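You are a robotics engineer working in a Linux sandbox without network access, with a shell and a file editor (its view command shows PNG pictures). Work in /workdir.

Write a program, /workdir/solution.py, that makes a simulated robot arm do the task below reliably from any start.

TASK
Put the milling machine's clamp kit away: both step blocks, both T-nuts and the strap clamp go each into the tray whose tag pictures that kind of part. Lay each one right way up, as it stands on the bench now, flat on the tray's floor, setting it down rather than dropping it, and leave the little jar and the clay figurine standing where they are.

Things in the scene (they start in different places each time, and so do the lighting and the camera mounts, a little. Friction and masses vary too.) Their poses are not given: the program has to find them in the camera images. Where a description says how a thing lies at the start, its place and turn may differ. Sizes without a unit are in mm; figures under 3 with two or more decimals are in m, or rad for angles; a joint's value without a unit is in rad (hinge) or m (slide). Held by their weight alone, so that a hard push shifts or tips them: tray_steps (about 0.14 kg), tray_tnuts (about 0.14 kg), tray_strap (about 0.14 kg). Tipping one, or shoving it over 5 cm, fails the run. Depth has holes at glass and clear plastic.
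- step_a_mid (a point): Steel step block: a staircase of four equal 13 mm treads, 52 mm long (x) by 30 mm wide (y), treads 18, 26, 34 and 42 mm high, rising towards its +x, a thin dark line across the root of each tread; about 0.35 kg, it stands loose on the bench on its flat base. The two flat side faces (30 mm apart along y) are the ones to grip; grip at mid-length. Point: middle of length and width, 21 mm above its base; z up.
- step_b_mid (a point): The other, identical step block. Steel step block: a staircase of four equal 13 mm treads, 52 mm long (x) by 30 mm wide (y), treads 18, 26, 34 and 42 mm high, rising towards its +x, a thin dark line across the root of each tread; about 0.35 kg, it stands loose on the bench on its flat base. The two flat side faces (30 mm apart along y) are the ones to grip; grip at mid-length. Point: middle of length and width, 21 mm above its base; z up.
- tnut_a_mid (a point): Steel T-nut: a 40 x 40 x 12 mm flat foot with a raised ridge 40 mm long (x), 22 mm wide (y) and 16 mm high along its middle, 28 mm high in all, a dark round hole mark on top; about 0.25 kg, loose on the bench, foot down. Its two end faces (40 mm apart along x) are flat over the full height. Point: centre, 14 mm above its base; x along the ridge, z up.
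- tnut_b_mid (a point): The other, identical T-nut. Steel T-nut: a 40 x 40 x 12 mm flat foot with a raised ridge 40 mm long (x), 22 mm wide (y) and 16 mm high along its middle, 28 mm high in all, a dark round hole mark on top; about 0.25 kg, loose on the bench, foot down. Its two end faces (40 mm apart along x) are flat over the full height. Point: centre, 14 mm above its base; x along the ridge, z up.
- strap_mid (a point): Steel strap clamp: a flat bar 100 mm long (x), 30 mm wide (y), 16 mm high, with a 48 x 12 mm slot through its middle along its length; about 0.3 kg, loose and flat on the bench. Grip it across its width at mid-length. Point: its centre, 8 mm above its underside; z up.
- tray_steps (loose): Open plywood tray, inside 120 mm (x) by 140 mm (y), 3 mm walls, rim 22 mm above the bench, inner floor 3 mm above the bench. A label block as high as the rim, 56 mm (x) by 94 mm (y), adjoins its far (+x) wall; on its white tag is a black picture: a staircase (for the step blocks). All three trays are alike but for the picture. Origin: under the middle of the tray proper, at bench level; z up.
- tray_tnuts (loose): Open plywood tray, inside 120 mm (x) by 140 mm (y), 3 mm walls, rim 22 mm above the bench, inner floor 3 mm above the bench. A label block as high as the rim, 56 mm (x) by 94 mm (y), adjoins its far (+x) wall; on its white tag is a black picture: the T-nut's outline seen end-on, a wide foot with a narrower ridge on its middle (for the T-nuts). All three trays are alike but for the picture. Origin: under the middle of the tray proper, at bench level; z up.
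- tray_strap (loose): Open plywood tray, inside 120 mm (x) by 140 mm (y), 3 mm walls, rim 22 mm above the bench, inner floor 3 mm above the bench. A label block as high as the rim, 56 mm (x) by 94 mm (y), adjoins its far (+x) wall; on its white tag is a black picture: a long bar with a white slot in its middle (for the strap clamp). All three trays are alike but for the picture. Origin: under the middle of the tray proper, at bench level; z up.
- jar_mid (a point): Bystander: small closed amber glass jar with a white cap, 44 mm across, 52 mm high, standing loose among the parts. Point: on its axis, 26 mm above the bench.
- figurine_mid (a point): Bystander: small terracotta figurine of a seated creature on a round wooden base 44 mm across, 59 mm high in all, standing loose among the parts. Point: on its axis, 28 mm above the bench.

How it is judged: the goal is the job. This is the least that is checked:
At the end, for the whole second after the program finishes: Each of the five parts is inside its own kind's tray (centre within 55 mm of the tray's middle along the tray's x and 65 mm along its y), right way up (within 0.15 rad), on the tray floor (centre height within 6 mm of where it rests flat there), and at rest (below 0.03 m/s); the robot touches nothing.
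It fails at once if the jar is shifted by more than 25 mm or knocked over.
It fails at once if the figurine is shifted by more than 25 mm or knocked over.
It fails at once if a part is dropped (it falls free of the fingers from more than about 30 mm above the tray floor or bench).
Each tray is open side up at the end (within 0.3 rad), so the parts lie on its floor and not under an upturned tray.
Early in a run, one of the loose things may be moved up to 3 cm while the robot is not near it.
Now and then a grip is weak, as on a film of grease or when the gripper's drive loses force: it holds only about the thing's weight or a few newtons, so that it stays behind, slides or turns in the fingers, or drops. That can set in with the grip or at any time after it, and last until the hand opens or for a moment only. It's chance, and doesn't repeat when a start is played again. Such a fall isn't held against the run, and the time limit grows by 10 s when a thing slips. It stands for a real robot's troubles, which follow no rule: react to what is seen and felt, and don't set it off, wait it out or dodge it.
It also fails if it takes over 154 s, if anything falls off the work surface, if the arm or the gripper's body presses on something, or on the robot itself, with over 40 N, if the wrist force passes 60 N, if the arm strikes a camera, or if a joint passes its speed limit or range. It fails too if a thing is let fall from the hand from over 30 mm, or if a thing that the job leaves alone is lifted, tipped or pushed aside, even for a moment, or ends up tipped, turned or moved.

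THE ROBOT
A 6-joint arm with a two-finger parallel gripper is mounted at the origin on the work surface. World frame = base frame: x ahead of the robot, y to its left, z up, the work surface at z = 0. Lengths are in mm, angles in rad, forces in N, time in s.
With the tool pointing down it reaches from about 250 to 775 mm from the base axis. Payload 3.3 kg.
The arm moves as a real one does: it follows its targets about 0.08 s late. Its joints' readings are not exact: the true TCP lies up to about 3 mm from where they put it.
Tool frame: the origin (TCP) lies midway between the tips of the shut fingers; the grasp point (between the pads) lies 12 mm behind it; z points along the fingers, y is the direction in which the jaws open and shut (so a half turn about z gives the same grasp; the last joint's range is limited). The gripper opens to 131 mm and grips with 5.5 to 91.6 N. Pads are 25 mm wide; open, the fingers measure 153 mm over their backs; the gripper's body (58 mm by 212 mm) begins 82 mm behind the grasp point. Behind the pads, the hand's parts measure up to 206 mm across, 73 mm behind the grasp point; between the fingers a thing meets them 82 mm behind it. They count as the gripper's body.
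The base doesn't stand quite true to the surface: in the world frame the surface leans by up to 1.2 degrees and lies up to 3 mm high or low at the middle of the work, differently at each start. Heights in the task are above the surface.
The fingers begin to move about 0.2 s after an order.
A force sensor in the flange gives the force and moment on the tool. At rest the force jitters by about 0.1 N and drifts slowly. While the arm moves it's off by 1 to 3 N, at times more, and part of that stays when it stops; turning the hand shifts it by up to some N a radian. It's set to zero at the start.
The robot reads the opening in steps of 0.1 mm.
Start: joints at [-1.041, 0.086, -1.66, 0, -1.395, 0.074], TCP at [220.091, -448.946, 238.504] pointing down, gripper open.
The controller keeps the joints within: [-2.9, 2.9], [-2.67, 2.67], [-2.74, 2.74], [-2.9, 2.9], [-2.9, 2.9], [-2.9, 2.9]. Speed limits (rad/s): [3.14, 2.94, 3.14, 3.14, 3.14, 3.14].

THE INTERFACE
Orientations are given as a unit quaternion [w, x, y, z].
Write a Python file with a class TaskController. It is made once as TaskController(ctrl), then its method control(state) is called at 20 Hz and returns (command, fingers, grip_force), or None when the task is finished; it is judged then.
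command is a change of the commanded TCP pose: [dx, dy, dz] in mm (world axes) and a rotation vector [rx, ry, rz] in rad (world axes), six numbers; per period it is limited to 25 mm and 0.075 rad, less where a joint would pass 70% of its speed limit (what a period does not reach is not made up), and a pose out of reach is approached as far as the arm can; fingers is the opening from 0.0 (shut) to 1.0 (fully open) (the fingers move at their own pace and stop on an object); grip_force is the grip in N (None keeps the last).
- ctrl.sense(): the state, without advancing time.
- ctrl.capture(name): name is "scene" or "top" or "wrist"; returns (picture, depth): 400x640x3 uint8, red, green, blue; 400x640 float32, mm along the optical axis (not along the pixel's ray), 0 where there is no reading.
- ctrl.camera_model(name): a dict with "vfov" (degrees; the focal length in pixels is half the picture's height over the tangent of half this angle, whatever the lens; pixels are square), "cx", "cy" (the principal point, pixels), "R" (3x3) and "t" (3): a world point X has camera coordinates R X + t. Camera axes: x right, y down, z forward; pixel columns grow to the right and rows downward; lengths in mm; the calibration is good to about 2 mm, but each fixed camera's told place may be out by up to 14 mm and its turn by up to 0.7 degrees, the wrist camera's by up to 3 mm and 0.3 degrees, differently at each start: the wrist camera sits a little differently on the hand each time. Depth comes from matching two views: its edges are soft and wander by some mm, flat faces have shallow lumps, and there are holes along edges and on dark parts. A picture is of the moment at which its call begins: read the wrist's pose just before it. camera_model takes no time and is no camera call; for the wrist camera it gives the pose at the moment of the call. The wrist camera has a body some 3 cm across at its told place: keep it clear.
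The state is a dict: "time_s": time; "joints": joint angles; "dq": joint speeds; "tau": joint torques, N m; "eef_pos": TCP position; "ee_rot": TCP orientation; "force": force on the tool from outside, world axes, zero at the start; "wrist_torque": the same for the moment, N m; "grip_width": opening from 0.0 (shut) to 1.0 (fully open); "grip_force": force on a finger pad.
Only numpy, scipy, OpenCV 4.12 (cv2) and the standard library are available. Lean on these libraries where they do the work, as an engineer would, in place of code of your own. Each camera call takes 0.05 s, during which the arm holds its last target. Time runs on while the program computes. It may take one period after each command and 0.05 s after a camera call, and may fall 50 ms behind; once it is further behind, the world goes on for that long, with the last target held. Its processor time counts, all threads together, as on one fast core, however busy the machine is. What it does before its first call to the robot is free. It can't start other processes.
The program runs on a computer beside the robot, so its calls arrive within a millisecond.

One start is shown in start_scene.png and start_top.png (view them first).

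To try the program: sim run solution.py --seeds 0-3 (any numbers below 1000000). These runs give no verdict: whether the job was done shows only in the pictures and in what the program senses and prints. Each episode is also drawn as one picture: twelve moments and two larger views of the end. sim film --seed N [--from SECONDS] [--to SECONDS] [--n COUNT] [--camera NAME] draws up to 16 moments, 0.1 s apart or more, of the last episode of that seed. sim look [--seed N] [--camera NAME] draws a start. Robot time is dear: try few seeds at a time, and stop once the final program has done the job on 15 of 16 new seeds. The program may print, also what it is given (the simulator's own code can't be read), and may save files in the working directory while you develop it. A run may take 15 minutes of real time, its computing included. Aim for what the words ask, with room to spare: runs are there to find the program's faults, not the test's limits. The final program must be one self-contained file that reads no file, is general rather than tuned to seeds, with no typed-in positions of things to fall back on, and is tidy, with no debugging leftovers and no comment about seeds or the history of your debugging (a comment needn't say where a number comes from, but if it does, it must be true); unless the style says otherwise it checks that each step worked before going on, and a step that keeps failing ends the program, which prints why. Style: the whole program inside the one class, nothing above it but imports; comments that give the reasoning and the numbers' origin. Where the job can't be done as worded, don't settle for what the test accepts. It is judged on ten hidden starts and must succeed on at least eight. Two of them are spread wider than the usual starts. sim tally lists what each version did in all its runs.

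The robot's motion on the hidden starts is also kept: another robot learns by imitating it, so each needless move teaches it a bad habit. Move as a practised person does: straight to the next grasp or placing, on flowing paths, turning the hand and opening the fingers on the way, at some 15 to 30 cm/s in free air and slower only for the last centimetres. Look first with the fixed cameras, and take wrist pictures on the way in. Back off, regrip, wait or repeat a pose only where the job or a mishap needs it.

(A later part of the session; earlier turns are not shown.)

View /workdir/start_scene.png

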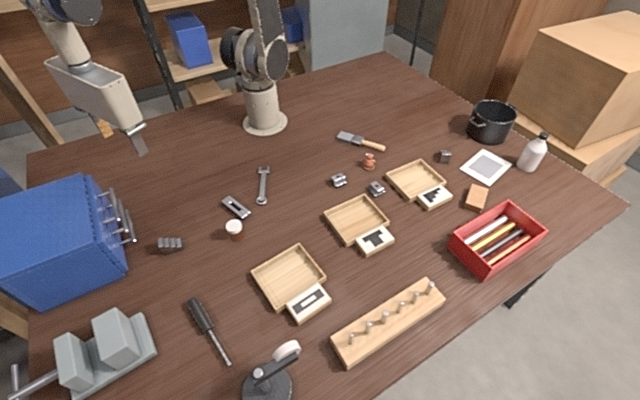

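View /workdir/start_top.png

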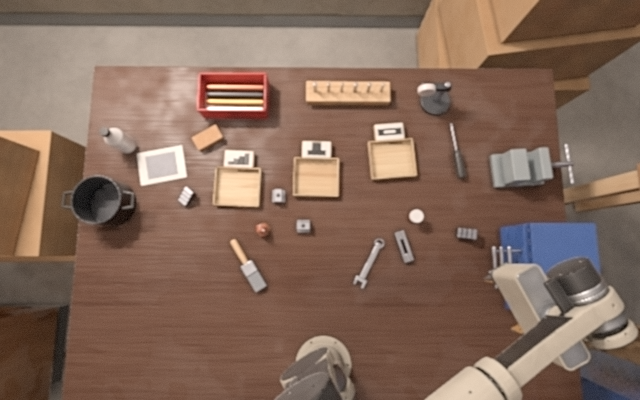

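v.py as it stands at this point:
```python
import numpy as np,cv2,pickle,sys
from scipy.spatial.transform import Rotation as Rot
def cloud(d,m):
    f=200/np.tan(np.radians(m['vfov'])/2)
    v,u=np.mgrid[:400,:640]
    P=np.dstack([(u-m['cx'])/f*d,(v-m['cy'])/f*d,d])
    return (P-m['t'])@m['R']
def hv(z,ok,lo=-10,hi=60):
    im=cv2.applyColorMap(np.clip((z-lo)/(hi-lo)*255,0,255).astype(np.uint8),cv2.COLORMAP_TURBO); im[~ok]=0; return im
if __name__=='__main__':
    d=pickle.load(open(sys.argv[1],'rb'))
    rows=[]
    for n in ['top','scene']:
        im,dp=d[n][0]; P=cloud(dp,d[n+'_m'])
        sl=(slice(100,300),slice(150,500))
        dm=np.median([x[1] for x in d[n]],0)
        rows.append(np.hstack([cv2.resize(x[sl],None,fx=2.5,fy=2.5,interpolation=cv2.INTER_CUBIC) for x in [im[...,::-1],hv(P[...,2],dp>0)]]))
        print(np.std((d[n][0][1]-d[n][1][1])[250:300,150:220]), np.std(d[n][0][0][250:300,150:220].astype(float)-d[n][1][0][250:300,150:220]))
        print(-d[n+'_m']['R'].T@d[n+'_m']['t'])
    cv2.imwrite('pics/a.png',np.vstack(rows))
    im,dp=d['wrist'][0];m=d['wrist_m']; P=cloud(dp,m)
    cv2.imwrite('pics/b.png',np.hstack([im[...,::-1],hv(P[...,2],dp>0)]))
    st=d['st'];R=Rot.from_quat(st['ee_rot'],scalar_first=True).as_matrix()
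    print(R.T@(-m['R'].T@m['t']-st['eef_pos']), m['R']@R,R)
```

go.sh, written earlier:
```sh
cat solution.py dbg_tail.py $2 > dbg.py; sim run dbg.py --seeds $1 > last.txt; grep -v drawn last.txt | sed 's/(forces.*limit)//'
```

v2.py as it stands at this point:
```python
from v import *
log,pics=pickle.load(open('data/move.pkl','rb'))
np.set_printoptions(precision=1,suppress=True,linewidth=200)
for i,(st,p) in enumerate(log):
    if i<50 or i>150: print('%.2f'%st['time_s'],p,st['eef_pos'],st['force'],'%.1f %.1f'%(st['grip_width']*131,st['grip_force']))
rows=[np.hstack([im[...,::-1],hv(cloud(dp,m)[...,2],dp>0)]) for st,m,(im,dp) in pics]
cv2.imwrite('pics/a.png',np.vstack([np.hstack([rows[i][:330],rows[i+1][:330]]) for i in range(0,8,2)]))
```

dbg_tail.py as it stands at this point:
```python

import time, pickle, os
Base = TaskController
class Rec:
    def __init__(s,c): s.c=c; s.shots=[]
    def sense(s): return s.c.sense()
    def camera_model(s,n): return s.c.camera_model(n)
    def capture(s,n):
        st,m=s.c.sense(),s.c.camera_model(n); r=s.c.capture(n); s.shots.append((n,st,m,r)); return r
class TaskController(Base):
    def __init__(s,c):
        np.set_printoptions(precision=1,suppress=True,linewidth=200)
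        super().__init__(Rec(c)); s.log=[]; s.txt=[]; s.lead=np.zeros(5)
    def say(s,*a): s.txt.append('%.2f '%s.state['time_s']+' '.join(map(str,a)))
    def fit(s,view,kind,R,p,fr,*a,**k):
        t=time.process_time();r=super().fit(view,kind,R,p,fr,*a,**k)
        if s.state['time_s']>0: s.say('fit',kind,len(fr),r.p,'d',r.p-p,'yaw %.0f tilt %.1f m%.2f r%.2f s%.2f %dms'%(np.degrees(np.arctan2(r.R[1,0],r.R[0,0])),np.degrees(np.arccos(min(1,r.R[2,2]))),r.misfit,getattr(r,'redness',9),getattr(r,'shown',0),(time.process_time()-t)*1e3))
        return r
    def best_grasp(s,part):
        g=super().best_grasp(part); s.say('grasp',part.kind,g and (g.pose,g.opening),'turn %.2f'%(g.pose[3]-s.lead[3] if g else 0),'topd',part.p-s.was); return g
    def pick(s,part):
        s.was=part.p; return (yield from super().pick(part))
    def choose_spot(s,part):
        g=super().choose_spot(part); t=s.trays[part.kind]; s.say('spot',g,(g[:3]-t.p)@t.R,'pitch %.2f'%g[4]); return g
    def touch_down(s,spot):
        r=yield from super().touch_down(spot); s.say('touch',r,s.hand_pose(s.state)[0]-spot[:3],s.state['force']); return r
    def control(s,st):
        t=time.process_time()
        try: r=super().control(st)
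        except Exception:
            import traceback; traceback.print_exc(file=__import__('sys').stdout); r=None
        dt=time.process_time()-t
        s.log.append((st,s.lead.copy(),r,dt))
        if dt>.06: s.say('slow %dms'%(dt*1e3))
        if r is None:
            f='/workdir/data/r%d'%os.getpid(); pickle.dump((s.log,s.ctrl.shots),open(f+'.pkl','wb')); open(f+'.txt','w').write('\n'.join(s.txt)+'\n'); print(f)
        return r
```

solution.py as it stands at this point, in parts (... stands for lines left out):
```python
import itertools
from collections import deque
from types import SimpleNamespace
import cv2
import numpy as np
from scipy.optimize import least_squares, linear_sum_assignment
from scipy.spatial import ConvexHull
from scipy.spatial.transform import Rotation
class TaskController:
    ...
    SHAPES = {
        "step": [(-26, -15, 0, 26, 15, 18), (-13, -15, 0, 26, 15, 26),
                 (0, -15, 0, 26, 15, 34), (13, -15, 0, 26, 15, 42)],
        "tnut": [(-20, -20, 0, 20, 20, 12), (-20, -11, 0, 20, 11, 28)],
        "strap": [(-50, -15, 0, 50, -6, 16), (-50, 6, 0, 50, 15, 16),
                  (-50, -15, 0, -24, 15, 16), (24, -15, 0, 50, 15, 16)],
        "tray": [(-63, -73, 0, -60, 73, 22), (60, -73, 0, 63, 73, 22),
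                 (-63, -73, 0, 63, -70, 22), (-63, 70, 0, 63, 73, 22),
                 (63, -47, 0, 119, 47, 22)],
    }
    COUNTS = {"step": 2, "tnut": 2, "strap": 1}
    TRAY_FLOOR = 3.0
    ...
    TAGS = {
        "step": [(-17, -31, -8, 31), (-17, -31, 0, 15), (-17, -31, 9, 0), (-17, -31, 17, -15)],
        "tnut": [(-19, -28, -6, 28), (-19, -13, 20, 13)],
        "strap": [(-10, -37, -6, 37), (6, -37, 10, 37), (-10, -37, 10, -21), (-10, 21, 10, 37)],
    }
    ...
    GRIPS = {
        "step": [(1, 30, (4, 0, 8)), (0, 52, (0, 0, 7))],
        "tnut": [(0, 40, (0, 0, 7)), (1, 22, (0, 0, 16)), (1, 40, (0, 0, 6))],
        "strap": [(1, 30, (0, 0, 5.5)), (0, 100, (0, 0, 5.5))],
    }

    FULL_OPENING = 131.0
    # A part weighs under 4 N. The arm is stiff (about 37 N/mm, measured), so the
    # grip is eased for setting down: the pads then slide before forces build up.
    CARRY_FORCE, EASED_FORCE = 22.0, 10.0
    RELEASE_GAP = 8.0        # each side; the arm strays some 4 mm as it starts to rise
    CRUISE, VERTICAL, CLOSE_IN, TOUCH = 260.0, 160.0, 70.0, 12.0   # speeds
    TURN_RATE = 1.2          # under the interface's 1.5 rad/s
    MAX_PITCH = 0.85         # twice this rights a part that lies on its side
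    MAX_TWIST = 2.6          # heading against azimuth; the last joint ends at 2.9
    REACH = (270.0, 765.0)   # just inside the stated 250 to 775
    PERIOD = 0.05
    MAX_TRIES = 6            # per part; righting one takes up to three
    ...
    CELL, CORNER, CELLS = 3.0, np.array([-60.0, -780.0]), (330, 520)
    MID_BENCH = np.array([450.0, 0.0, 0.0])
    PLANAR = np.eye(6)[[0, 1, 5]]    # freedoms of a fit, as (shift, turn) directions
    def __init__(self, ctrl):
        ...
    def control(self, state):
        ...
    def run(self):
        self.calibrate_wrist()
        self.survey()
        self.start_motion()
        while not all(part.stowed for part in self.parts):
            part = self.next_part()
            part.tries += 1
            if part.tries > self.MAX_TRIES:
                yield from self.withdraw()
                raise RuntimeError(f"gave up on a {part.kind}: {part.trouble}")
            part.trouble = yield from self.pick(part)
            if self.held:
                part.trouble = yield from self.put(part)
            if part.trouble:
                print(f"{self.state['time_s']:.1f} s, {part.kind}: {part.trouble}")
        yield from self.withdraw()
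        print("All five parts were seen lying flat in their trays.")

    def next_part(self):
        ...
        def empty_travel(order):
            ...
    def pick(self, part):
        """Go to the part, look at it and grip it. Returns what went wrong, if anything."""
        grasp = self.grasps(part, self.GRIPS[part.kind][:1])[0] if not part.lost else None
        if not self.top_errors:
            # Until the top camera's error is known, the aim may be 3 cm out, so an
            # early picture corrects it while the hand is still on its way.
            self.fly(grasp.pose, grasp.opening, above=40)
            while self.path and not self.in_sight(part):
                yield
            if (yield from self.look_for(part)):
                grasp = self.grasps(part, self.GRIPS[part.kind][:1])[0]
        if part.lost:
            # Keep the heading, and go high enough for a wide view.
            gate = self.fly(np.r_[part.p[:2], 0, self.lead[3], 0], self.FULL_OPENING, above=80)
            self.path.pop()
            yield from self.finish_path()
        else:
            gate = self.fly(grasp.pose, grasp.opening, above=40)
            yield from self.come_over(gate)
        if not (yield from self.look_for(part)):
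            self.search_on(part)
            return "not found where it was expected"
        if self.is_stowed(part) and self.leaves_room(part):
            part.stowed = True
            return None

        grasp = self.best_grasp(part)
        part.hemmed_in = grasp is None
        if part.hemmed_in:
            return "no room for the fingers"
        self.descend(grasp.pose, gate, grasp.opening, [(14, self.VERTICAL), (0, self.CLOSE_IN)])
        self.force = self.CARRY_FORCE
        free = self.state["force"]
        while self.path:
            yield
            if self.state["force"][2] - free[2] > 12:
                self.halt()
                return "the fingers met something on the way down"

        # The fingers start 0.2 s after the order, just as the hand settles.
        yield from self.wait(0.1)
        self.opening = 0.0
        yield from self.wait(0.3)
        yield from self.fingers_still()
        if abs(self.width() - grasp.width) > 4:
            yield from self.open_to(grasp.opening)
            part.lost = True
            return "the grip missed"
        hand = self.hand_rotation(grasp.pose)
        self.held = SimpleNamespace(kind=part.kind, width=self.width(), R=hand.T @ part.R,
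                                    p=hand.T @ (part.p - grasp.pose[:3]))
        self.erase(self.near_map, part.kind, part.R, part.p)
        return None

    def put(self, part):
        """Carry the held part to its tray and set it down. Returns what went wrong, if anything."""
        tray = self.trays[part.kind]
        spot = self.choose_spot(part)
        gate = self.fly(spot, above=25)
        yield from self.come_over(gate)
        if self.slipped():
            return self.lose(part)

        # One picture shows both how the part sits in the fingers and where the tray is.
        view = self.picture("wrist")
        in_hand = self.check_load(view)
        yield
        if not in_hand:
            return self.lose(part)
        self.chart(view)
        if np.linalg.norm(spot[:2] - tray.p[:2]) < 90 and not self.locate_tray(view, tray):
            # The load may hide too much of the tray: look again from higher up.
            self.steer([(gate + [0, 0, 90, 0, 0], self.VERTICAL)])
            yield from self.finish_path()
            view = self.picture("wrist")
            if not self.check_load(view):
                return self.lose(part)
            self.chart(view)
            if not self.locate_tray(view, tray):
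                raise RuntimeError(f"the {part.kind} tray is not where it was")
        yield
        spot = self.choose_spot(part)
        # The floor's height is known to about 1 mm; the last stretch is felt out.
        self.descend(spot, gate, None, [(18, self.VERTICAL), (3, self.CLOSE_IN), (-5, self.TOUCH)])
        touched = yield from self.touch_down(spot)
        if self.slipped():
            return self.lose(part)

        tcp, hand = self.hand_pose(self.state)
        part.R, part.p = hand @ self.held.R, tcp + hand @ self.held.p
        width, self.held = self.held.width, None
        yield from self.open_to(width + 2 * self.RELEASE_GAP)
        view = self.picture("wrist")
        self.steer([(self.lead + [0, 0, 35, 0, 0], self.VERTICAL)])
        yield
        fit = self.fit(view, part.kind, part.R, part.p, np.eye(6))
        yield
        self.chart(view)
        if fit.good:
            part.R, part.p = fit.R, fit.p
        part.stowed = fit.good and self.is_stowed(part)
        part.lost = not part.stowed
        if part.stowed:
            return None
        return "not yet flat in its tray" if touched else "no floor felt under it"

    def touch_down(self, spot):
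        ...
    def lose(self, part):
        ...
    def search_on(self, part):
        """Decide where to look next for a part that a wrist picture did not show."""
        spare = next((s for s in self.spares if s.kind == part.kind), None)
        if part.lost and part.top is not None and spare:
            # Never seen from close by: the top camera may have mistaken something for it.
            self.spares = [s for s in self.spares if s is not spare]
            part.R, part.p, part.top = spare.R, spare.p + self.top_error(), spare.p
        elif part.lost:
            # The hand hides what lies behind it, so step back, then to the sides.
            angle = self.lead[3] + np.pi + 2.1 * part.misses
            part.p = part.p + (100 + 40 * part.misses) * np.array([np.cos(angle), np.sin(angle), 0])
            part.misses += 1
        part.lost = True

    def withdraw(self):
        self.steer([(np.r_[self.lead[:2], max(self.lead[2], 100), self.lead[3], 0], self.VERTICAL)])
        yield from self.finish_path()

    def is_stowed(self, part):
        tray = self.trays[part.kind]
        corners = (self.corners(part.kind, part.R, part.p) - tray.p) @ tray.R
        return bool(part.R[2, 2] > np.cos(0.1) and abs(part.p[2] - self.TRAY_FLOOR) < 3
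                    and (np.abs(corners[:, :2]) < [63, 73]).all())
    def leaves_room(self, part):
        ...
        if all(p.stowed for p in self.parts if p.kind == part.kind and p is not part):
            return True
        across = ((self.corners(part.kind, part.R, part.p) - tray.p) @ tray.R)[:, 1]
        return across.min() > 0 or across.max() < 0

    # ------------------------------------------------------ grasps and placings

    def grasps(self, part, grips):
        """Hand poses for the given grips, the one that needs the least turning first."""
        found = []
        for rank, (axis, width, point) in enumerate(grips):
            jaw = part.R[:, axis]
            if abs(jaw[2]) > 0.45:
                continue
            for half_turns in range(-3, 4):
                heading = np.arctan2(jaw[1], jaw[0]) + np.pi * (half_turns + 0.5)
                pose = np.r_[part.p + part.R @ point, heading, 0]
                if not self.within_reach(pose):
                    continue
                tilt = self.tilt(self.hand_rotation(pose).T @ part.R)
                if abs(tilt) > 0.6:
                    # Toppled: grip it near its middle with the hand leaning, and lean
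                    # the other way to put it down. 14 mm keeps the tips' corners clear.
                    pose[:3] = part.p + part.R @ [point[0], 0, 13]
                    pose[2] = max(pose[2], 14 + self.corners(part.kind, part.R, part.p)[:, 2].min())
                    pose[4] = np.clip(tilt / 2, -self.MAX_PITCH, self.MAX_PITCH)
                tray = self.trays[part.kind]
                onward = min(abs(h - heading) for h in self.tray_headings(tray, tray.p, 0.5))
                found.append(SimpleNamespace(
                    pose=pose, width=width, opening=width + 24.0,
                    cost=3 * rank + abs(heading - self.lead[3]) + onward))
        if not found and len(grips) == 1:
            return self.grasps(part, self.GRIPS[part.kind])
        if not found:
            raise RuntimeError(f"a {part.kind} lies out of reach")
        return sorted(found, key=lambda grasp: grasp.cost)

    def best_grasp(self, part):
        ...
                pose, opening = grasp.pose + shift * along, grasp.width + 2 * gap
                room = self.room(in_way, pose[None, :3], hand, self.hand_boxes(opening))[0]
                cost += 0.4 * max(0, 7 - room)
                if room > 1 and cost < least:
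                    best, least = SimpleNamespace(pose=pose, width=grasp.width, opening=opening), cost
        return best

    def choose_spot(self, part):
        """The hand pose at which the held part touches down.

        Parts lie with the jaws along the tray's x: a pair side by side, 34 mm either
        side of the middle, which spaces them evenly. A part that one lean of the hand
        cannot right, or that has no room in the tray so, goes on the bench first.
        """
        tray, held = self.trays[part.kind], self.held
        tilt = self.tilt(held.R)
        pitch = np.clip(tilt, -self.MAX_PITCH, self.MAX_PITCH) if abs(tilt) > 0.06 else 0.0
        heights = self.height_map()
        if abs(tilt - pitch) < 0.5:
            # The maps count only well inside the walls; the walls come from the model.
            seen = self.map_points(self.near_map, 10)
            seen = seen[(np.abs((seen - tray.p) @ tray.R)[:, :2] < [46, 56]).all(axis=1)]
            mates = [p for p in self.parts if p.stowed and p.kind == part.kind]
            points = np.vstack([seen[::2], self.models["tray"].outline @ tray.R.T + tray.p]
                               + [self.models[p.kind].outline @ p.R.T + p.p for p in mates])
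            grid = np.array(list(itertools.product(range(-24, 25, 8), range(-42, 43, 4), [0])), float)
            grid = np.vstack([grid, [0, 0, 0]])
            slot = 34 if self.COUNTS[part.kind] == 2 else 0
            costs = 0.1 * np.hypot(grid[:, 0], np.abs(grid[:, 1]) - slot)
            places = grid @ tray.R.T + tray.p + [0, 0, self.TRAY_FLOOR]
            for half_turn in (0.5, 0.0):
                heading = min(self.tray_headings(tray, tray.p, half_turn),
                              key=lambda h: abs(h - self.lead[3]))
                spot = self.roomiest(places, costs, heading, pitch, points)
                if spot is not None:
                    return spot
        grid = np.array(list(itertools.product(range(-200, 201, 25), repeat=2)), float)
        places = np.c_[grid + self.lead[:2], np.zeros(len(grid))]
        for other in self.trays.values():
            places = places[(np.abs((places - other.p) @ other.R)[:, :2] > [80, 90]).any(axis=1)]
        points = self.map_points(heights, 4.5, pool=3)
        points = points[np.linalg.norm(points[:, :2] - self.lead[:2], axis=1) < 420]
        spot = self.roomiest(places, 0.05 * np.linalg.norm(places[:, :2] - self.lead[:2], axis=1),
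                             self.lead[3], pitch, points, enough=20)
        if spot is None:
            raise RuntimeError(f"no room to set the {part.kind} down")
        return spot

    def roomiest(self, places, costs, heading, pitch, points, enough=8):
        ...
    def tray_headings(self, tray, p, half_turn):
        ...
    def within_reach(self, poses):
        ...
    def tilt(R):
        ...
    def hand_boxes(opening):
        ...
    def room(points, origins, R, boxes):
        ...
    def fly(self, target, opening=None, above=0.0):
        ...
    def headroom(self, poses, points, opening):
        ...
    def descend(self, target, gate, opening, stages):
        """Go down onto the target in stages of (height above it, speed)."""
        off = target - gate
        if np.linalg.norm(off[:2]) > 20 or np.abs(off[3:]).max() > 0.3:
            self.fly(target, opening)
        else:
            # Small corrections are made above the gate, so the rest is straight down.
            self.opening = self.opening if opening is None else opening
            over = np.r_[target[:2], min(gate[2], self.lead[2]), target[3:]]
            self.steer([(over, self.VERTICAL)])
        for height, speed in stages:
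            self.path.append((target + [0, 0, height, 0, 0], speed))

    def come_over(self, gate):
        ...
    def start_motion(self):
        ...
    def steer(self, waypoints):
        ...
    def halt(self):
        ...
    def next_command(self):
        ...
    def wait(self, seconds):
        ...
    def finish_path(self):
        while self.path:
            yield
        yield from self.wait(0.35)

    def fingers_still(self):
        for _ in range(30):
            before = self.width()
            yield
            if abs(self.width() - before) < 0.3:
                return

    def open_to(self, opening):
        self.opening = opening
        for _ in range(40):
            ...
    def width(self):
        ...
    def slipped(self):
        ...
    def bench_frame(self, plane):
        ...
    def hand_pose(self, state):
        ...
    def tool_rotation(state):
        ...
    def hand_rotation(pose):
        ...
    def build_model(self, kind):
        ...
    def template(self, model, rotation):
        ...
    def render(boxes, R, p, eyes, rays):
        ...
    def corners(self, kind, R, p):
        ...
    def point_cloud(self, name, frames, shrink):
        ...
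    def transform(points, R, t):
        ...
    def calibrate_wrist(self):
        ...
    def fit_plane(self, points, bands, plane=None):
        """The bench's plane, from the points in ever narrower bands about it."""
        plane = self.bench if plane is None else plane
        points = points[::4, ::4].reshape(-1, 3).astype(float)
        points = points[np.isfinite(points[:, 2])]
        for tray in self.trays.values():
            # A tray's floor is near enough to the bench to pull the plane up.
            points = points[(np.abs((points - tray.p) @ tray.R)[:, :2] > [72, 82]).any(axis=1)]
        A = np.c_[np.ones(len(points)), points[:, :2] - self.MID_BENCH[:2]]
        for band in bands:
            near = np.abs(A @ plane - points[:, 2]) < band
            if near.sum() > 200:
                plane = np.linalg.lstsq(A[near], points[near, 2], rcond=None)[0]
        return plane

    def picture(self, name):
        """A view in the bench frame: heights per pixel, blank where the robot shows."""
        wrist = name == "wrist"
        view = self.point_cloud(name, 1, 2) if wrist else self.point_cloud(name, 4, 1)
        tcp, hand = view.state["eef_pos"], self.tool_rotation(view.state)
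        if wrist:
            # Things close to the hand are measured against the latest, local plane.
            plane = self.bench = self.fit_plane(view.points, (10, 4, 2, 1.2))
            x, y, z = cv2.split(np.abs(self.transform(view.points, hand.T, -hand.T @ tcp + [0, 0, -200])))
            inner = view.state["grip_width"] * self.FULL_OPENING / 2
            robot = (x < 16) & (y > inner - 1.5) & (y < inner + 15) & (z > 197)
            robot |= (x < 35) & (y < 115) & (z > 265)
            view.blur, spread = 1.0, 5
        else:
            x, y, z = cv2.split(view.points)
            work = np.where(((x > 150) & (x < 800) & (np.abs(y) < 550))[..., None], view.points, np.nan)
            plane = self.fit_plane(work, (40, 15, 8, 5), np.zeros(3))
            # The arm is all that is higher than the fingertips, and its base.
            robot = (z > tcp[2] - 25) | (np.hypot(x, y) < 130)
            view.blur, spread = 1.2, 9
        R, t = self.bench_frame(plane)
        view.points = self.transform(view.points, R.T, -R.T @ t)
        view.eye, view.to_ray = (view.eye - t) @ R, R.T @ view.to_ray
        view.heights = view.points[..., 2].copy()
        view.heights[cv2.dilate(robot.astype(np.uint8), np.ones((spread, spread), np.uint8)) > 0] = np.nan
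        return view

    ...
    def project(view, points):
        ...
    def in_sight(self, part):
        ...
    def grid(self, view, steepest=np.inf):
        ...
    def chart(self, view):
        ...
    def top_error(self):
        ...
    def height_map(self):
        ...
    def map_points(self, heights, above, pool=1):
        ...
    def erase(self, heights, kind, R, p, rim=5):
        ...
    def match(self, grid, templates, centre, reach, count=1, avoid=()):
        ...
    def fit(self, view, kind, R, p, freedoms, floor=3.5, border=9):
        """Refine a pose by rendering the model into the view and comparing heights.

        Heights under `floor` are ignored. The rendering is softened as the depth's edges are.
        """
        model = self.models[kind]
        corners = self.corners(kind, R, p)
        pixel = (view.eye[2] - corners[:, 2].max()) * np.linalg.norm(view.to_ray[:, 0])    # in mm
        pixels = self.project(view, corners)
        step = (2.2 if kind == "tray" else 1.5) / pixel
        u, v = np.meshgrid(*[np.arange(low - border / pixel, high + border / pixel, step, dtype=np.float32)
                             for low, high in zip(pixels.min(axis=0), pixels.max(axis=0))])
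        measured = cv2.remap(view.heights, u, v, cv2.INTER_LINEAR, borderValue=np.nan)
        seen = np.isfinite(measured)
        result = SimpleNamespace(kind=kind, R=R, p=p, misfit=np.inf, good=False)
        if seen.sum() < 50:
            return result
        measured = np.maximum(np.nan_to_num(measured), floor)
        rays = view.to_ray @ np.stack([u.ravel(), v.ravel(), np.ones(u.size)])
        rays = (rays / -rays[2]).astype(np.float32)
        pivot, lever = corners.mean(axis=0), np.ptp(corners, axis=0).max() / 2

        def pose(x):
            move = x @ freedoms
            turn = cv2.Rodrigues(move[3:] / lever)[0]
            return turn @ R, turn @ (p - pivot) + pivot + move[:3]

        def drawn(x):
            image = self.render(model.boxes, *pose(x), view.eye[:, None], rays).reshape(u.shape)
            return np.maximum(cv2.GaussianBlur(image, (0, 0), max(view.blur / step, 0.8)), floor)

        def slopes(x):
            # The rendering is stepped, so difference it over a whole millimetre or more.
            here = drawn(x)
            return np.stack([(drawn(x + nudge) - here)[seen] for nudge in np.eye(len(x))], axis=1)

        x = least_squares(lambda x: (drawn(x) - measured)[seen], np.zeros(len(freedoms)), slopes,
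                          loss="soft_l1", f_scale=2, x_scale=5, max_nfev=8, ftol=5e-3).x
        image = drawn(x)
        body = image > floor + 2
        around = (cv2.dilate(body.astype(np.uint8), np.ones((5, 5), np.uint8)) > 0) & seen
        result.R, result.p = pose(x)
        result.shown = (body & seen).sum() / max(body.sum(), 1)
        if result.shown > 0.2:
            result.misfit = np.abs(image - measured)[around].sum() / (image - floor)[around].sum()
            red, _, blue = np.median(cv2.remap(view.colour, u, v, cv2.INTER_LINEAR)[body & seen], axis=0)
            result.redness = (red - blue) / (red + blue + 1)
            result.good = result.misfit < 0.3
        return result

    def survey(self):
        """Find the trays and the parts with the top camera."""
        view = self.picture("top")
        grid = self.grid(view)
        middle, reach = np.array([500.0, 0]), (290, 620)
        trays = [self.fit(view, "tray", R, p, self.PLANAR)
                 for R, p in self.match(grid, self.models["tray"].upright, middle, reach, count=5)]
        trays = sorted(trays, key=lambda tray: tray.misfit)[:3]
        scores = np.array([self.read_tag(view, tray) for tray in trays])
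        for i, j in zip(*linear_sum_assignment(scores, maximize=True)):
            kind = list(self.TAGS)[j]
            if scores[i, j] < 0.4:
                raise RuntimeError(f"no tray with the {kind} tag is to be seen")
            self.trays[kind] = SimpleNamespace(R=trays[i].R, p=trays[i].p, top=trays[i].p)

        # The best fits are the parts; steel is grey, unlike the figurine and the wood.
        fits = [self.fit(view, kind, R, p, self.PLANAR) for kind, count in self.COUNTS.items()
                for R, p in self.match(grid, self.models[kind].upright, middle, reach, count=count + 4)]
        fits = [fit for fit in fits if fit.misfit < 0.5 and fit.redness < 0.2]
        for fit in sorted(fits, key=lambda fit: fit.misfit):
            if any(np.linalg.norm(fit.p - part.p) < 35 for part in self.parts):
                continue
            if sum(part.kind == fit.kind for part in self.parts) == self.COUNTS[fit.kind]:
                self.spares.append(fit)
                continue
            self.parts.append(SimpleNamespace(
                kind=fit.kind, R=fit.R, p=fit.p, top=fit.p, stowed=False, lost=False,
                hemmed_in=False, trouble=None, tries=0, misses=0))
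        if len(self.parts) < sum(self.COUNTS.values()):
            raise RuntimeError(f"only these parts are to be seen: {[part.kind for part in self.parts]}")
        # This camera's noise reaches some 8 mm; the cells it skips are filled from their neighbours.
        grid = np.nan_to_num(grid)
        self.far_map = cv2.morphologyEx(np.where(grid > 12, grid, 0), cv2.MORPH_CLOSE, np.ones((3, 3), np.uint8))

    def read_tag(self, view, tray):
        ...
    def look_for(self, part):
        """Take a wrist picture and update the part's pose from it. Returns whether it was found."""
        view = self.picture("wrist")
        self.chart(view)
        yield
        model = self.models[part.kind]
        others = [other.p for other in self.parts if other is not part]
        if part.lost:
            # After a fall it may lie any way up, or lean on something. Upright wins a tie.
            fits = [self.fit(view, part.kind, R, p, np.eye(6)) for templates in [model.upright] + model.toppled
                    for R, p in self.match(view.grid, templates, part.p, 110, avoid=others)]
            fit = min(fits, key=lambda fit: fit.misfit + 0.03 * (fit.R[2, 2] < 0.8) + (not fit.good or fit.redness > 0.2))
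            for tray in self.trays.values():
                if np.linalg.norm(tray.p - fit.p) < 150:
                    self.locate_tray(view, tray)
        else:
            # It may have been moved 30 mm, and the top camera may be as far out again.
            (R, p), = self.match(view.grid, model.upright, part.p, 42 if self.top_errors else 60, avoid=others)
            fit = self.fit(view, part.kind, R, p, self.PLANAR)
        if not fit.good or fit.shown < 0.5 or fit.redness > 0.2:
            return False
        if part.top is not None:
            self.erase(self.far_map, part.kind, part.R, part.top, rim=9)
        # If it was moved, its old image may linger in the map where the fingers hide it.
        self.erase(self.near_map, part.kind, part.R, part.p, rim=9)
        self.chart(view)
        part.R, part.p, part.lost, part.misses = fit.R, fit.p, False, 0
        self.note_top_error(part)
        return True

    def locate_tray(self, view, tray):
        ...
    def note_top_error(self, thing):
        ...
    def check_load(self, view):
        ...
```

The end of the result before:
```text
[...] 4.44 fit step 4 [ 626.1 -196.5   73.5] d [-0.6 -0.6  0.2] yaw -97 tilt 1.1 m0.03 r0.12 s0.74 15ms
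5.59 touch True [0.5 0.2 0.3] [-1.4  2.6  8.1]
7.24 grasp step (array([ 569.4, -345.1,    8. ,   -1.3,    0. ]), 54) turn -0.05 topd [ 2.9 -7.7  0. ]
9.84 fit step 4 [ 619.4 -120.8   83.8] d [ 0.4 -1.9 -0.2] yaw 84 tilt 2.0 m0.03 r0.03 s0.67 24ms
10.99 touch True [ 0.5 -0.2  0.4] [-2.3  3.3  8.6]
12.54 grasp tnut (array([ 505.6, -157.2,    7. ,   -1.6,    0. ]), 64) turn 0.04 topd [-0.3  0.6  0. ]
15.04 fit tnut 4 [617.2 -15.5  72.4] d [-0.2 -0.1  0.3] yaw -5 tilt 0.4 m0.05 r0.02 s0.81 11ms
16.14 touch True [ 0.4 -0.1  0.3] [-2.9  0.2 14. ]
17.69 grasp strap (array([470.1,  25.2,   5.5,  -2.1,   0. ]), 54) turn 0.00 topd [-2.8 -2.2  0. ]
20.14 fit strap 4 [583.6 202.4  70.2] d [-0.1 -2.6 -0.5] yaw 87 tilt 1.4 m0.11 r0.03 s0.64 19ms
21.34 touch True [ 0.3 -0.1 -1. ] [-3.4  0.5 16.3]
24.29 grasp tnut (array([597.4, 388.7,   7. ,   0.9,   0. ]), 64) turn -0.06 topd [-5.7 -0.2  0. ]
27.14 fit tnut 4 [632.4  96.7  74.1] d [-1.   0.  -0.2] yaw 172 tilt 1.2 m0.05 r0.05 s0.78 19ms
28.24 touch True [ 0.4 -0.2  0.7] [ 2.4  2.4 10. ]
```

```bash
cd /workdir; cat > rp.py <<'E'
from v import *
import solution
np.set_printoptions(precision=1,suppress=True,linewidth=200)
class C:
    def __init__(s,shots): s.shots=shots; s.k=0
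    def sense(s): return s.shots[s.k][1]
    def camera_model(s,n):
        st=s.st
        if n!='wrist' or (s.k<len(s.shots) and abs(s.shots[s.k][1]['time_s']-st['time_s'])<.03): return s.shots[s.k][2]
        _,s0,m,_=s.shots[0];R0=Rot.from_quat(s0['ee_rot'],scalar_first=True).as_matrix();R1=Rot.from_quat(st['ee_rot'],scalar_first=True).as_matrix()
        R=m['R']@R0@R1.T; return dict(m,R=R,t=m['t']+m['R']@s0['eef_pos']-R@st['eef_pos'])
    def capture(s,n): s.k+=1; return s.shots[s.k-1][3]
ims=[]
class T(solution.TaskController):
    def best_grasp(s,part):
        g=super().best_grasp(part)
        h=s.height_map(); s.erase(h,part.kind,part.R,part.p)
        i,j=((part.p[:2]-s.CORNER)/3).astype(int)
        im=cv2.resize(hv(h,h>4.5,0,120)[i-50:i+50,j-60:j+60],None,fx=4,fy=4,interpolation=0)
        if g:
          R=s.hand_rotation(g.pose)
          for b in s.hand_boxes(g.opening):
            c=np.array([[b[a,0],b[k,1],0] for a,k in((0,0),(0,1),(1,1),(1,0))])@R.T+g.pose[:3]
            cv2.polylines(im,[(((c[:,:2]-s.CORNER)/3-[i-50,j-60]+.5)*4)[:,::-1].astype(np.int32)],True,(255,255,255))
        ims.append(im[::-1,::-1]);return g
def replay(f,cls=T):
    log,shots=pickle.load(open(f,'rb'));c=C(shots);t=cls(c)
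    for l in log:
        c.st=l[0]
        if t.control(l[0]) is None:break
    return t
if __name__=='__main__':
    for f in sys.argv[1:]: replay(f)
    while len(ims)%4: ims.append(ims[0]*0)
    cv2.imwrite('pics/a.png',np.vstack([np.hstack(ims[i:i+4]) for i in range(0,len(ims),4)]))
E
python3 rp.py data/r7571.pkl data/r7569.pkl; cat data/r7571.txt | sed -n '/^2[0-3]\./p'
```

View /workdir/pics/a.png

```text
22.4 s, tnut: slipped from the fingers
31.9 s, step: slipped from the fingers
All five parts were seen lying flat in their trays.
All five parts were seen lying flat in their trays.
20.89 fit tnut 3 [524.8 396.2   0. ] d [-0.2  0.2  0. ] yaw 166 tilt 0.0 m0.07 r0.02 s1.00 20ms
20.89 grasp tnut (array([524.8, 396.2,   7. ,   1.3,   0. ]), 64) turn -0.04 topd [ 0.2 -4.6  0. ]
21.99 spot [520.9 -73.9  10.    1.4   0. ] [ -0. -34.  10.] pitch 0.00
23.29 fit tnut 6 [522. 396.   0.] d [-0. -0.  0.] yaw 165 tilt 0.1 m0.07 r0.03 s1.00 20ms
23.29 fit tnut 6 [526.5 389.6   4.3] d [  3.5   3.6 -15.7] yaw -124 tilt 66.6 m0.26 r0.02 s1.00 31ms
23.29 fit tnut 6 [519.6 386.3   8.3] d [  2.4   3.5 -11.7] yaw 164 tilt 83.0 m0.25 r0.02 s1.00 23ms
23.29 fit tnut 6 [524.9 406.6  18. ] d [-0.6  1.2 -5.4] yaw -15 tilt 122.4 m0.19 r0.02 s1.00 31ms
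23.29 fit tnut 6 [521.5 383.6  17.8] d [ -0.5  -9.4 -10.2] yaw -97 tilt 135.3 m0.26 r0.02 s1.00 24ms
23.29 fit tnut 6 [524.9 406.6  18. ] d [-0.6  1.2 -5.4] yaw 165 tilt 122.4 m0.19 r0.02 s1.00 27ms
23.29 fit tnut 6 [519.6 386.3   8.3] d [  2.4   3.5 -11.7] yaw -16 tilt 83.0 m0.25 r0.02 s1.00 24ms
23.29 fit tnut 6 [526.5 389.6   4.3] d [  3.5   3.6 -15.7] yaw 56 tilt 66.6 m0.26 r0.02 s1.00 32ms
23.29 grasp tnut (array([522. , 396. ,   7. ,   1.3,   0. ]), 64) turn -0.02 topd [-0.6  3.7  0. ]
23.29 slow 356ms
```

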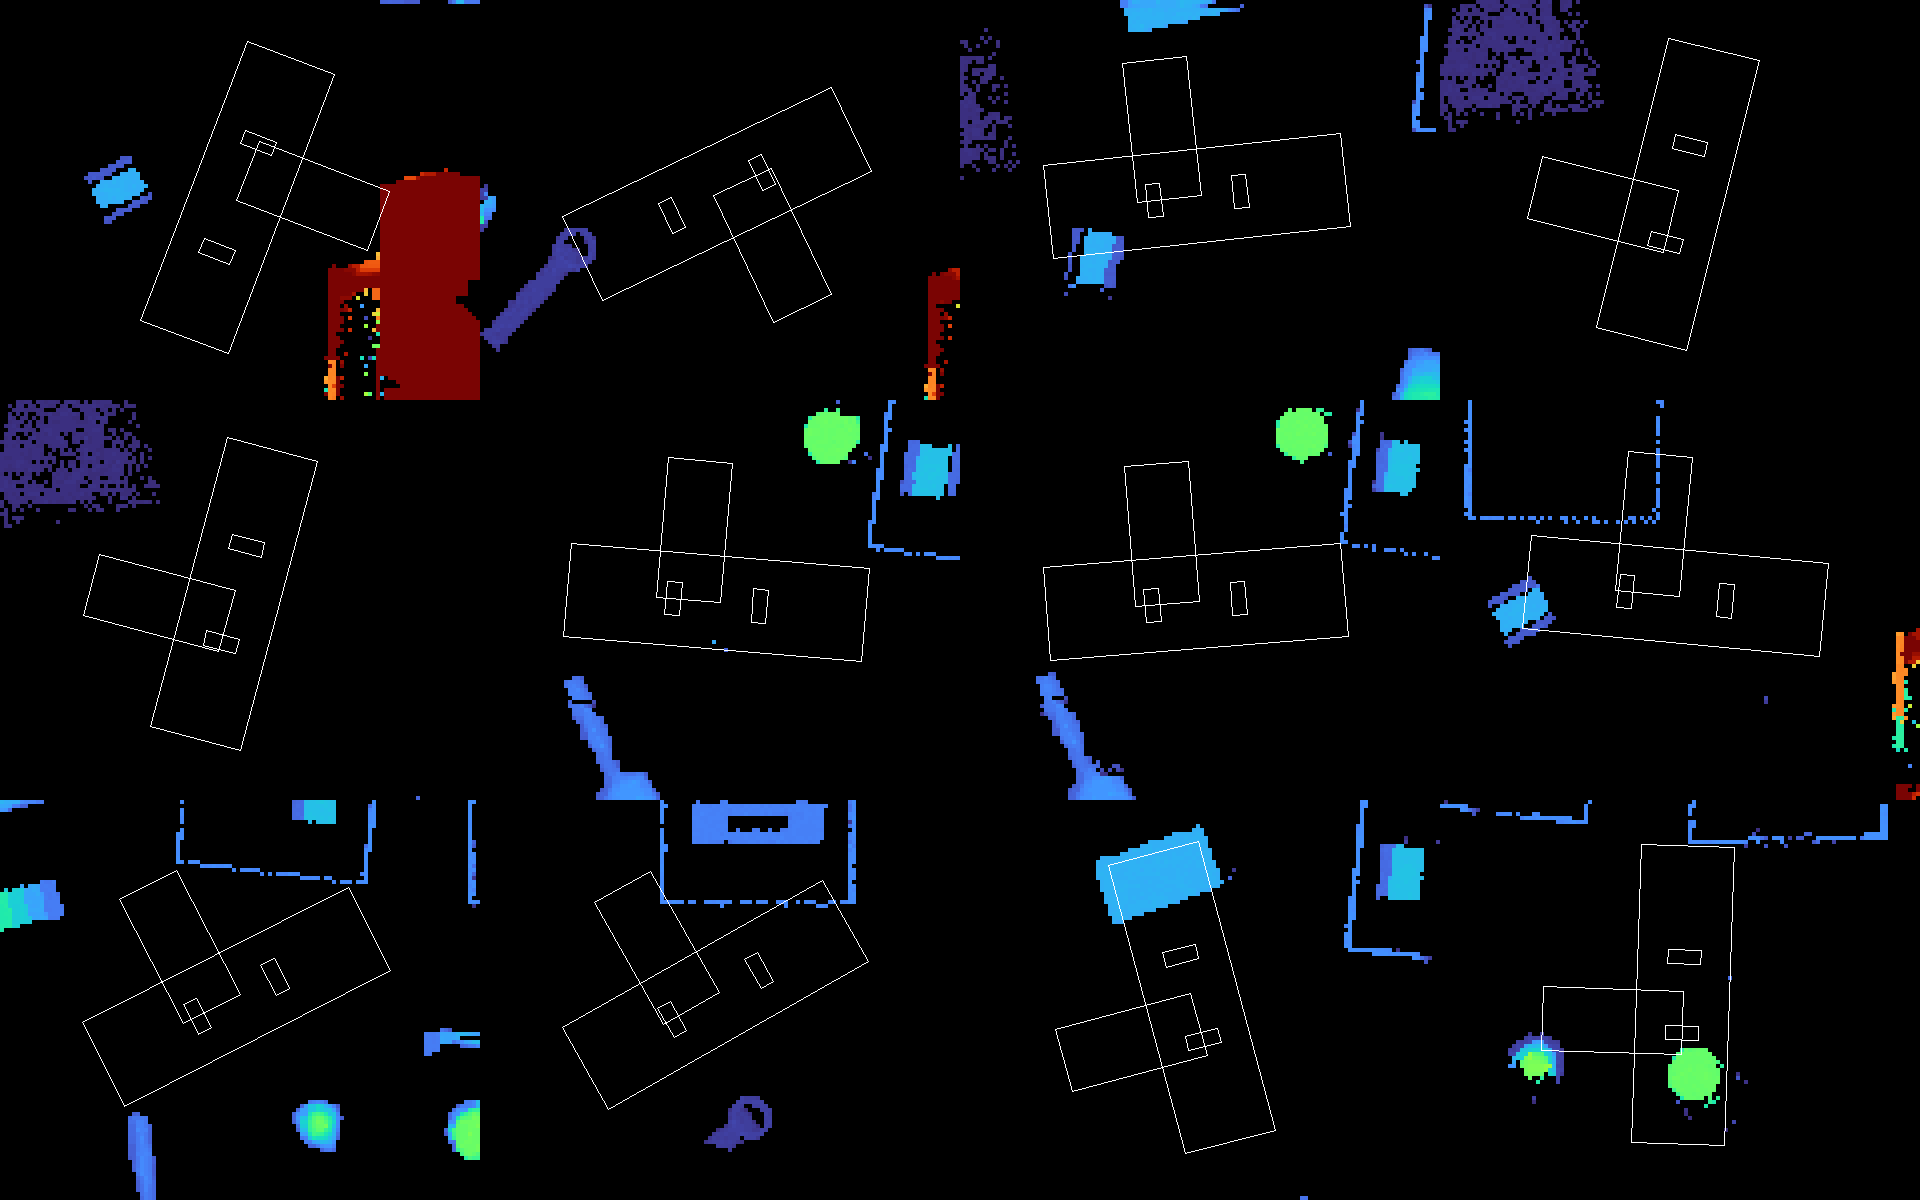

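```bash
cd /workdir; cat > ed.py <<'E'
s=open('solution.py').read()
def rep(a,b,n=1):
    global s
    assert s.count(a)==n,(a,s.count(a)); s=s.replace(a,b)
def between(a,b,new):
    global s
    i=s.index(a); j=s.index(b,i); s=s[:i]+new+s[j:]
def save(): open('solution.py','w').write(s)
E
python3 - <<'E'
from ed import *
between('        grasp = self.grasps(part, self.GRIPS[part.kind][:1])[0] if not','        if not (yield from self.look_for(part)):\n            self.search_on','''        if part.lost:
            # Keep the heading, and go high enough for a wide view.
            over = np.r_[part.p[:2], 0, self.lead[3], 0]
            gate = self.fly(over, self.GRIPS[part.kind][0][1] + 2 * self.GRIP_GAPS[0], above=80)
            self.path.pop()
            yield from self.finish_path()
        else:
            gate = self.approach(part)
            if not self.top_errors:
                # Until the top camera's error is known the aim may be 3 cm out, so an
                # early picture corrects it while the hand is still on its way.
                while self.path and not self.in_sight(part):
                    yield
                if (yield from self.look_for(part)):
                    gate = self.approach(part)
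            yield from self.come_over(gate)
''')
rep('''    def put(self, part):''','''    def approach(self, part):
        """Set off for the likely grasp, turning the hand and the fingers to suit on the way."""
        grasp = self.best_grasp(part, from_afar=True) or self.grasps(part, 1)[0]
        return self.fly(grasp.pose, grasp.width + 2 * self.GRIP_GAPS[0], above=40)

    def put(self, part):''')
rep("grasp = self.best_grasp(part)\n","grasp = self.best_grasp(part, from_afar=False)\n")
rep('''    def grasps(self, part, grips):
        """Hand poses for the given grips, the one that needs the least turning first."""
        found = []
        for rank, (axis, width, point) in enumerate(grips):''','''    def grasps(self, part, turn_cost):
        """Hand poses for the part's grips, the preferred ones with little turning first."""
        found = []
        for rank, (axis, width, point) in enumerate(self.GRIPS[part.kind]):''')
between("                found.append(SimpleNamespace(\n","    def choose_spot",'''                cost = 3 * rank + turn_cost * abs(heading - self.lead[3]) + onward
                found.append(SimpleNamespace(pose=pose, width=width, cost=cost))
        if not found:
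            raise RuntimeError(f"a {part.kind} lies where the hand cannot grip it")
        return sorted(found, key=lambda grasp: grasp.cost)

    def best_grasp(self, part, from_afar):
        """The cheapest grasp with room for the hand, narrowed or shifted if need be.

        From afar the part's place is less sure, and turning costs little, being done on the way.
        """
        heights = self.height_map()
        self.erase(heights, part.kind, part.R, part.p, rim=15 if from_afar else 5)
        points = self.map_points(heights, 4.5)
        points = points[np.linalg.norm(points[:, :2] - part.p[:2], axis=1) < 220]
        best, least = None, np.inf
        for grasp in self.grasps(part, 1 if from_afar else 3):
            hand = self.hand_rotation(grasp.pose)
            along = np.array([np.cos(grasp.pose[3]), np.sin(grasp.pose[3]), 0, 0, 0])
            in_way = points[points[:, 2] > grasp.pose[2] - 1 - 12.5 * abs(np.sin(grasp.pose[4]))]
            for gap, shift in itertools.product(self.GRIP_GAPS, (0, -6, 6)):
                cost = grasp.cost + 0.08 * (self.GRIP_GAPS[0] - gap) + 0.1 * abs(shift)
                if cost >= least:
                    continue
                pose, opening = grasp.pose + shift * along, grasp.width + 2 * gap
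                room = self.room(in_way, pose[None, :3], hand, self.hand_boxes(opening))[0]
                # The map's cells and its trimmed edges can hide 2 mm of a thing.
                cost += 0.2 * max(0, 9 - room) + 1.5 * max(0, 6 - room)
                if room > 2 and cost < least:
                    best, least = SimpleNamespace(pose=pose, width=grasp.width, opening=opening), cost
        return best

''')
rep("    RELEASE_GAP = 8.0 ","    GRIP_GAPS = (12, 8, 5)   # finger to part on the way down; narrower where it is tight\n    RELEASE_GAP = 8.0 ")
between("            x, y, z = cv2.split(np.abs(self.transform","            view.blur, spread = 1.0",'''            x, y, z = cv2.split(self.transform(view.points, hand.T, -hand.T @ tcp))
            x, y, inner = np.abs(x), np.abs(y), view.state["grip_width"] * self.FULL_OPENING / 2
            robot = (x < 16) & (y > inner - 1.5) & (y < inner + 15) & (z < 3)
            robot |= (x < 35) & (y < 115) & (z < -65)
''')
rep('''        self.calibrate_wrist()
        self.survey()
''','''        self.calibrate_wrist()
        self.chart(self.picture("wrist"))      # what the arm hides from the top camera
        self.survey()
''')
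between("            # After a fall it may lie","            for tray in self.trays.values():\n                if np.linalg.norm(tray.p - fit.p)",'''            # After a fall it may lie any way up, or lean on something.
            fits = []
            for templates in [model.upright] + model.toppled:
                (R, p), = self.match(view.grid, templates, part.p, 110, avoid=others)
                fits.append(self.fit(view, part.kind, R, p, np.eye(6)))
                if fits[0].misfit < 0.11 and fits[0].good:
                    break
            fit = min(fits, key=lambda fit: fit.misfit + 0.02 * (fit.R[2, 2] < 0.8) + (not fit.good))
''')
rep('''            red, _, blue = np.median(cv2.remap(view.colour, u, v, cv2.INTER_LINEAR)[body & seen], axis=0)
            result.redness = (red - blue) / (red + blue + 1)
            result.good = result.misfit < 0.3
''','''            # Steel is grey (about 0.05 here), unlike the figurine and the cork block (0.2 to 0.3).
            red, _, blue = np.median(cv2.remap(view.colour, u, v, cv2.INTER_LINEAR)[body & seen], axis=0)
            result.grey = (red - blue) / (red + blue + 1) < 0.2
            result.good = result.misfit < 0.3 and (result.grey or kind == "tray")
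''')
rep("misfit=np.inf, good=False)","misfit=np.inf, shown=0.0, grey=False, good=False)")
rep("fit.misfit < 0.5 and fit.redness < 0.2]","fit.misfit < 0.5 and fit.grey]")
rep("# The best fits are the parts; steel is grey, unlike the figurine and the wood.","# The best fits are the parts; the runners-up are kept in case one proves false.")
rep("if not fit.good or fit.shown < 0.5 or fit.redness > 0.2:","if not fit.good or fit.shown < 0.5:")
rep('''        yield from self.wait(0.35)

    def fingers''','''        yield from self.wait(0.35)
        # The controller drops what a joint cannot do in time, so make up any shortfall.
        for _ in range(10):
            actual = (self.state["eef_pos"].copy(), self.tool_rotation(self.state))
            if (np.linalg.norm(actual[0] - self.sent[0]) < 6
                    and Rotation.from_matrix(actual[1] @ self.sent[1].T).magnitude() < 0.04):
                return
            self.sent = actual
            yield from self.wait(0.25)
        raise RuntimeError("the arm cannot reach the pose it needs")

    def fingers''')
rep('''            self.steer([(over, self.VERTICAL)])
        for height''','''            self.steer([(over, self.VERTICAL)])
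        if abs(target[4]) > 0.3:
            # Leaning can take the wrist near its singularity: see that it got there.
            yield from self.finish_path()
        for height''')
rep("        self.descend(","        yield from self.descend(",2)
save()
E
sed -i 's/def best_grasp(s,part):/def best_grasp(s,part,from_afar):/; s/super().best_grasp(part)/super().best_grasp(part,from_afar)/; s/s.say(.grasp.,/s.say("plan" if from_afar else "grasp",/; s/ r%.2f s%.2f/ g%d s%.2f/; s/getattr(r,.redness.,9)/r.grey/' dbg_tail.py rp.py
cat > topple.py <<'E'

Dbg=TaskController
class TaskController(Dbg):
    # test only: first lay each part on its side on the bench, then let the program recover
    def pick(s,part):
        if getattr(part,'done',0): return (yield from super().pick(part))
        part.done=1; n=sum(getattr(p,'done',0) for p in s.parts if p.kind==part.kind)
        G=Base.GRIPS[part.kind]
        s.GRIPS=dict(Base.GRIPS); s.GRIPS[part.kind]=[{'step':G[n-1],'tnut':G[0] if n==1 else G[-1],'strap':G[1]}[part.kind]]
        s.sg=1 if n==1 else -1
        if part.kind=='step' and n==1:
            s.sg=None
        s.force_tilt=True
        r=yield from super().pick(part)
        s.force_tilt=False; s.GRIPS=Base.GRIPS
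        if not s.held: return r
        s.tilt=lambda R: Base.tilt(R)+s.off
        spot=s.choose_spot_bench(part); del s.tilt
        gate=s.fly(spot,above=10); yield from s.finish_path()
        yield from s.descend(spot,gate,None,[(18,160),(3,70),(-5,12)])
        yield from s.touch_down(spot)
        w,s.held=s.held.width,None
        yield from s.open_to(w+20)
        s.lose(part); part.tries=0; s.say('TOPPLED',part.kind)
        return 'toppled by the test'
    def grasps(s,part,tc):
        gs=super().grasps(part,tc)
        if getattr(s,'force_tilt',0):
            for g in gs:
                g.pose[2]=14; g.pose[4]=.78*(s.sg or 1)
                if s.sg is None:
                    h=s.hand_rotation(np.r_[g.pose[:4],0]); g.pose[4]=.78*np.sign(h[:,0]@part.R[:,0])
        return gs
    def choose_spot_bench(s,part):
        pitch=-s.lead[4]
        grid=np.array(list(itertools.product(range(-200,201,25),repeat=2)),float)
        places=np.c_[grid+s.lead[:2],np.zeros(len(grid))]
        for o in s.trays.values(): places=places[(np.abs((places-o.p)@o.R)[:,:2]>[80,90]).any(axis=1)]
        return s.roomiest(places,.05*np.linalg.norm(places[:,:2]-s.lead[:2],axis=1),s.lead[3],pitch,s.map_points(s.height_map(),4.5,pool=3),enough=20)
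E
sh go.sh 5 topple.py;  cat $(grep -o '/workdir/data/r[0-9]*' last.txt).txt
```

```text
seed 5: ran (11.14 s, 0.39 s of it while the program computed)
  peaks : {'wrist_N': 5.63, 'joint_speed': 0.69}
  printed:
    Stopped at 9.8 s: the arm cannot reach the pose it needs
    /workdir/data/r15324
1 run
0.00 plan strap (array([ 575.4, -408.2,   14. ,    0.1,    0.8]), 124) turn 1.23 topd [0. 0. 0.]
0.00 slow 1168ms
1.48 fit strap 3 [ 582.  -410.8    0. ] d [0.  0.2 0. ] yaw 97 tilt 0.0 m0.08 g1 s1.00 28ms
1.48 plan strap (array([ 582. , -410.8,   14. ,    0.1,    0.8]), 124) turn 0.45 topd [ 6.7 -2.6  0. ]
2.27 fit strap 3 [ 580.8 -408.6    0. ] d [ 1.8 -0.6  0. ] yaw 97 tilt 0.0 m0.08 g1 s1.00 23ms
2.27 grasp strap (array([ 580.8, -408.6,   14. ,    0.1,    0.8]), 124) turn 0.01 topd [ 5.5 -0.3  0. ]
2.27 slow 66ms
3.67 slow 1185ms
```

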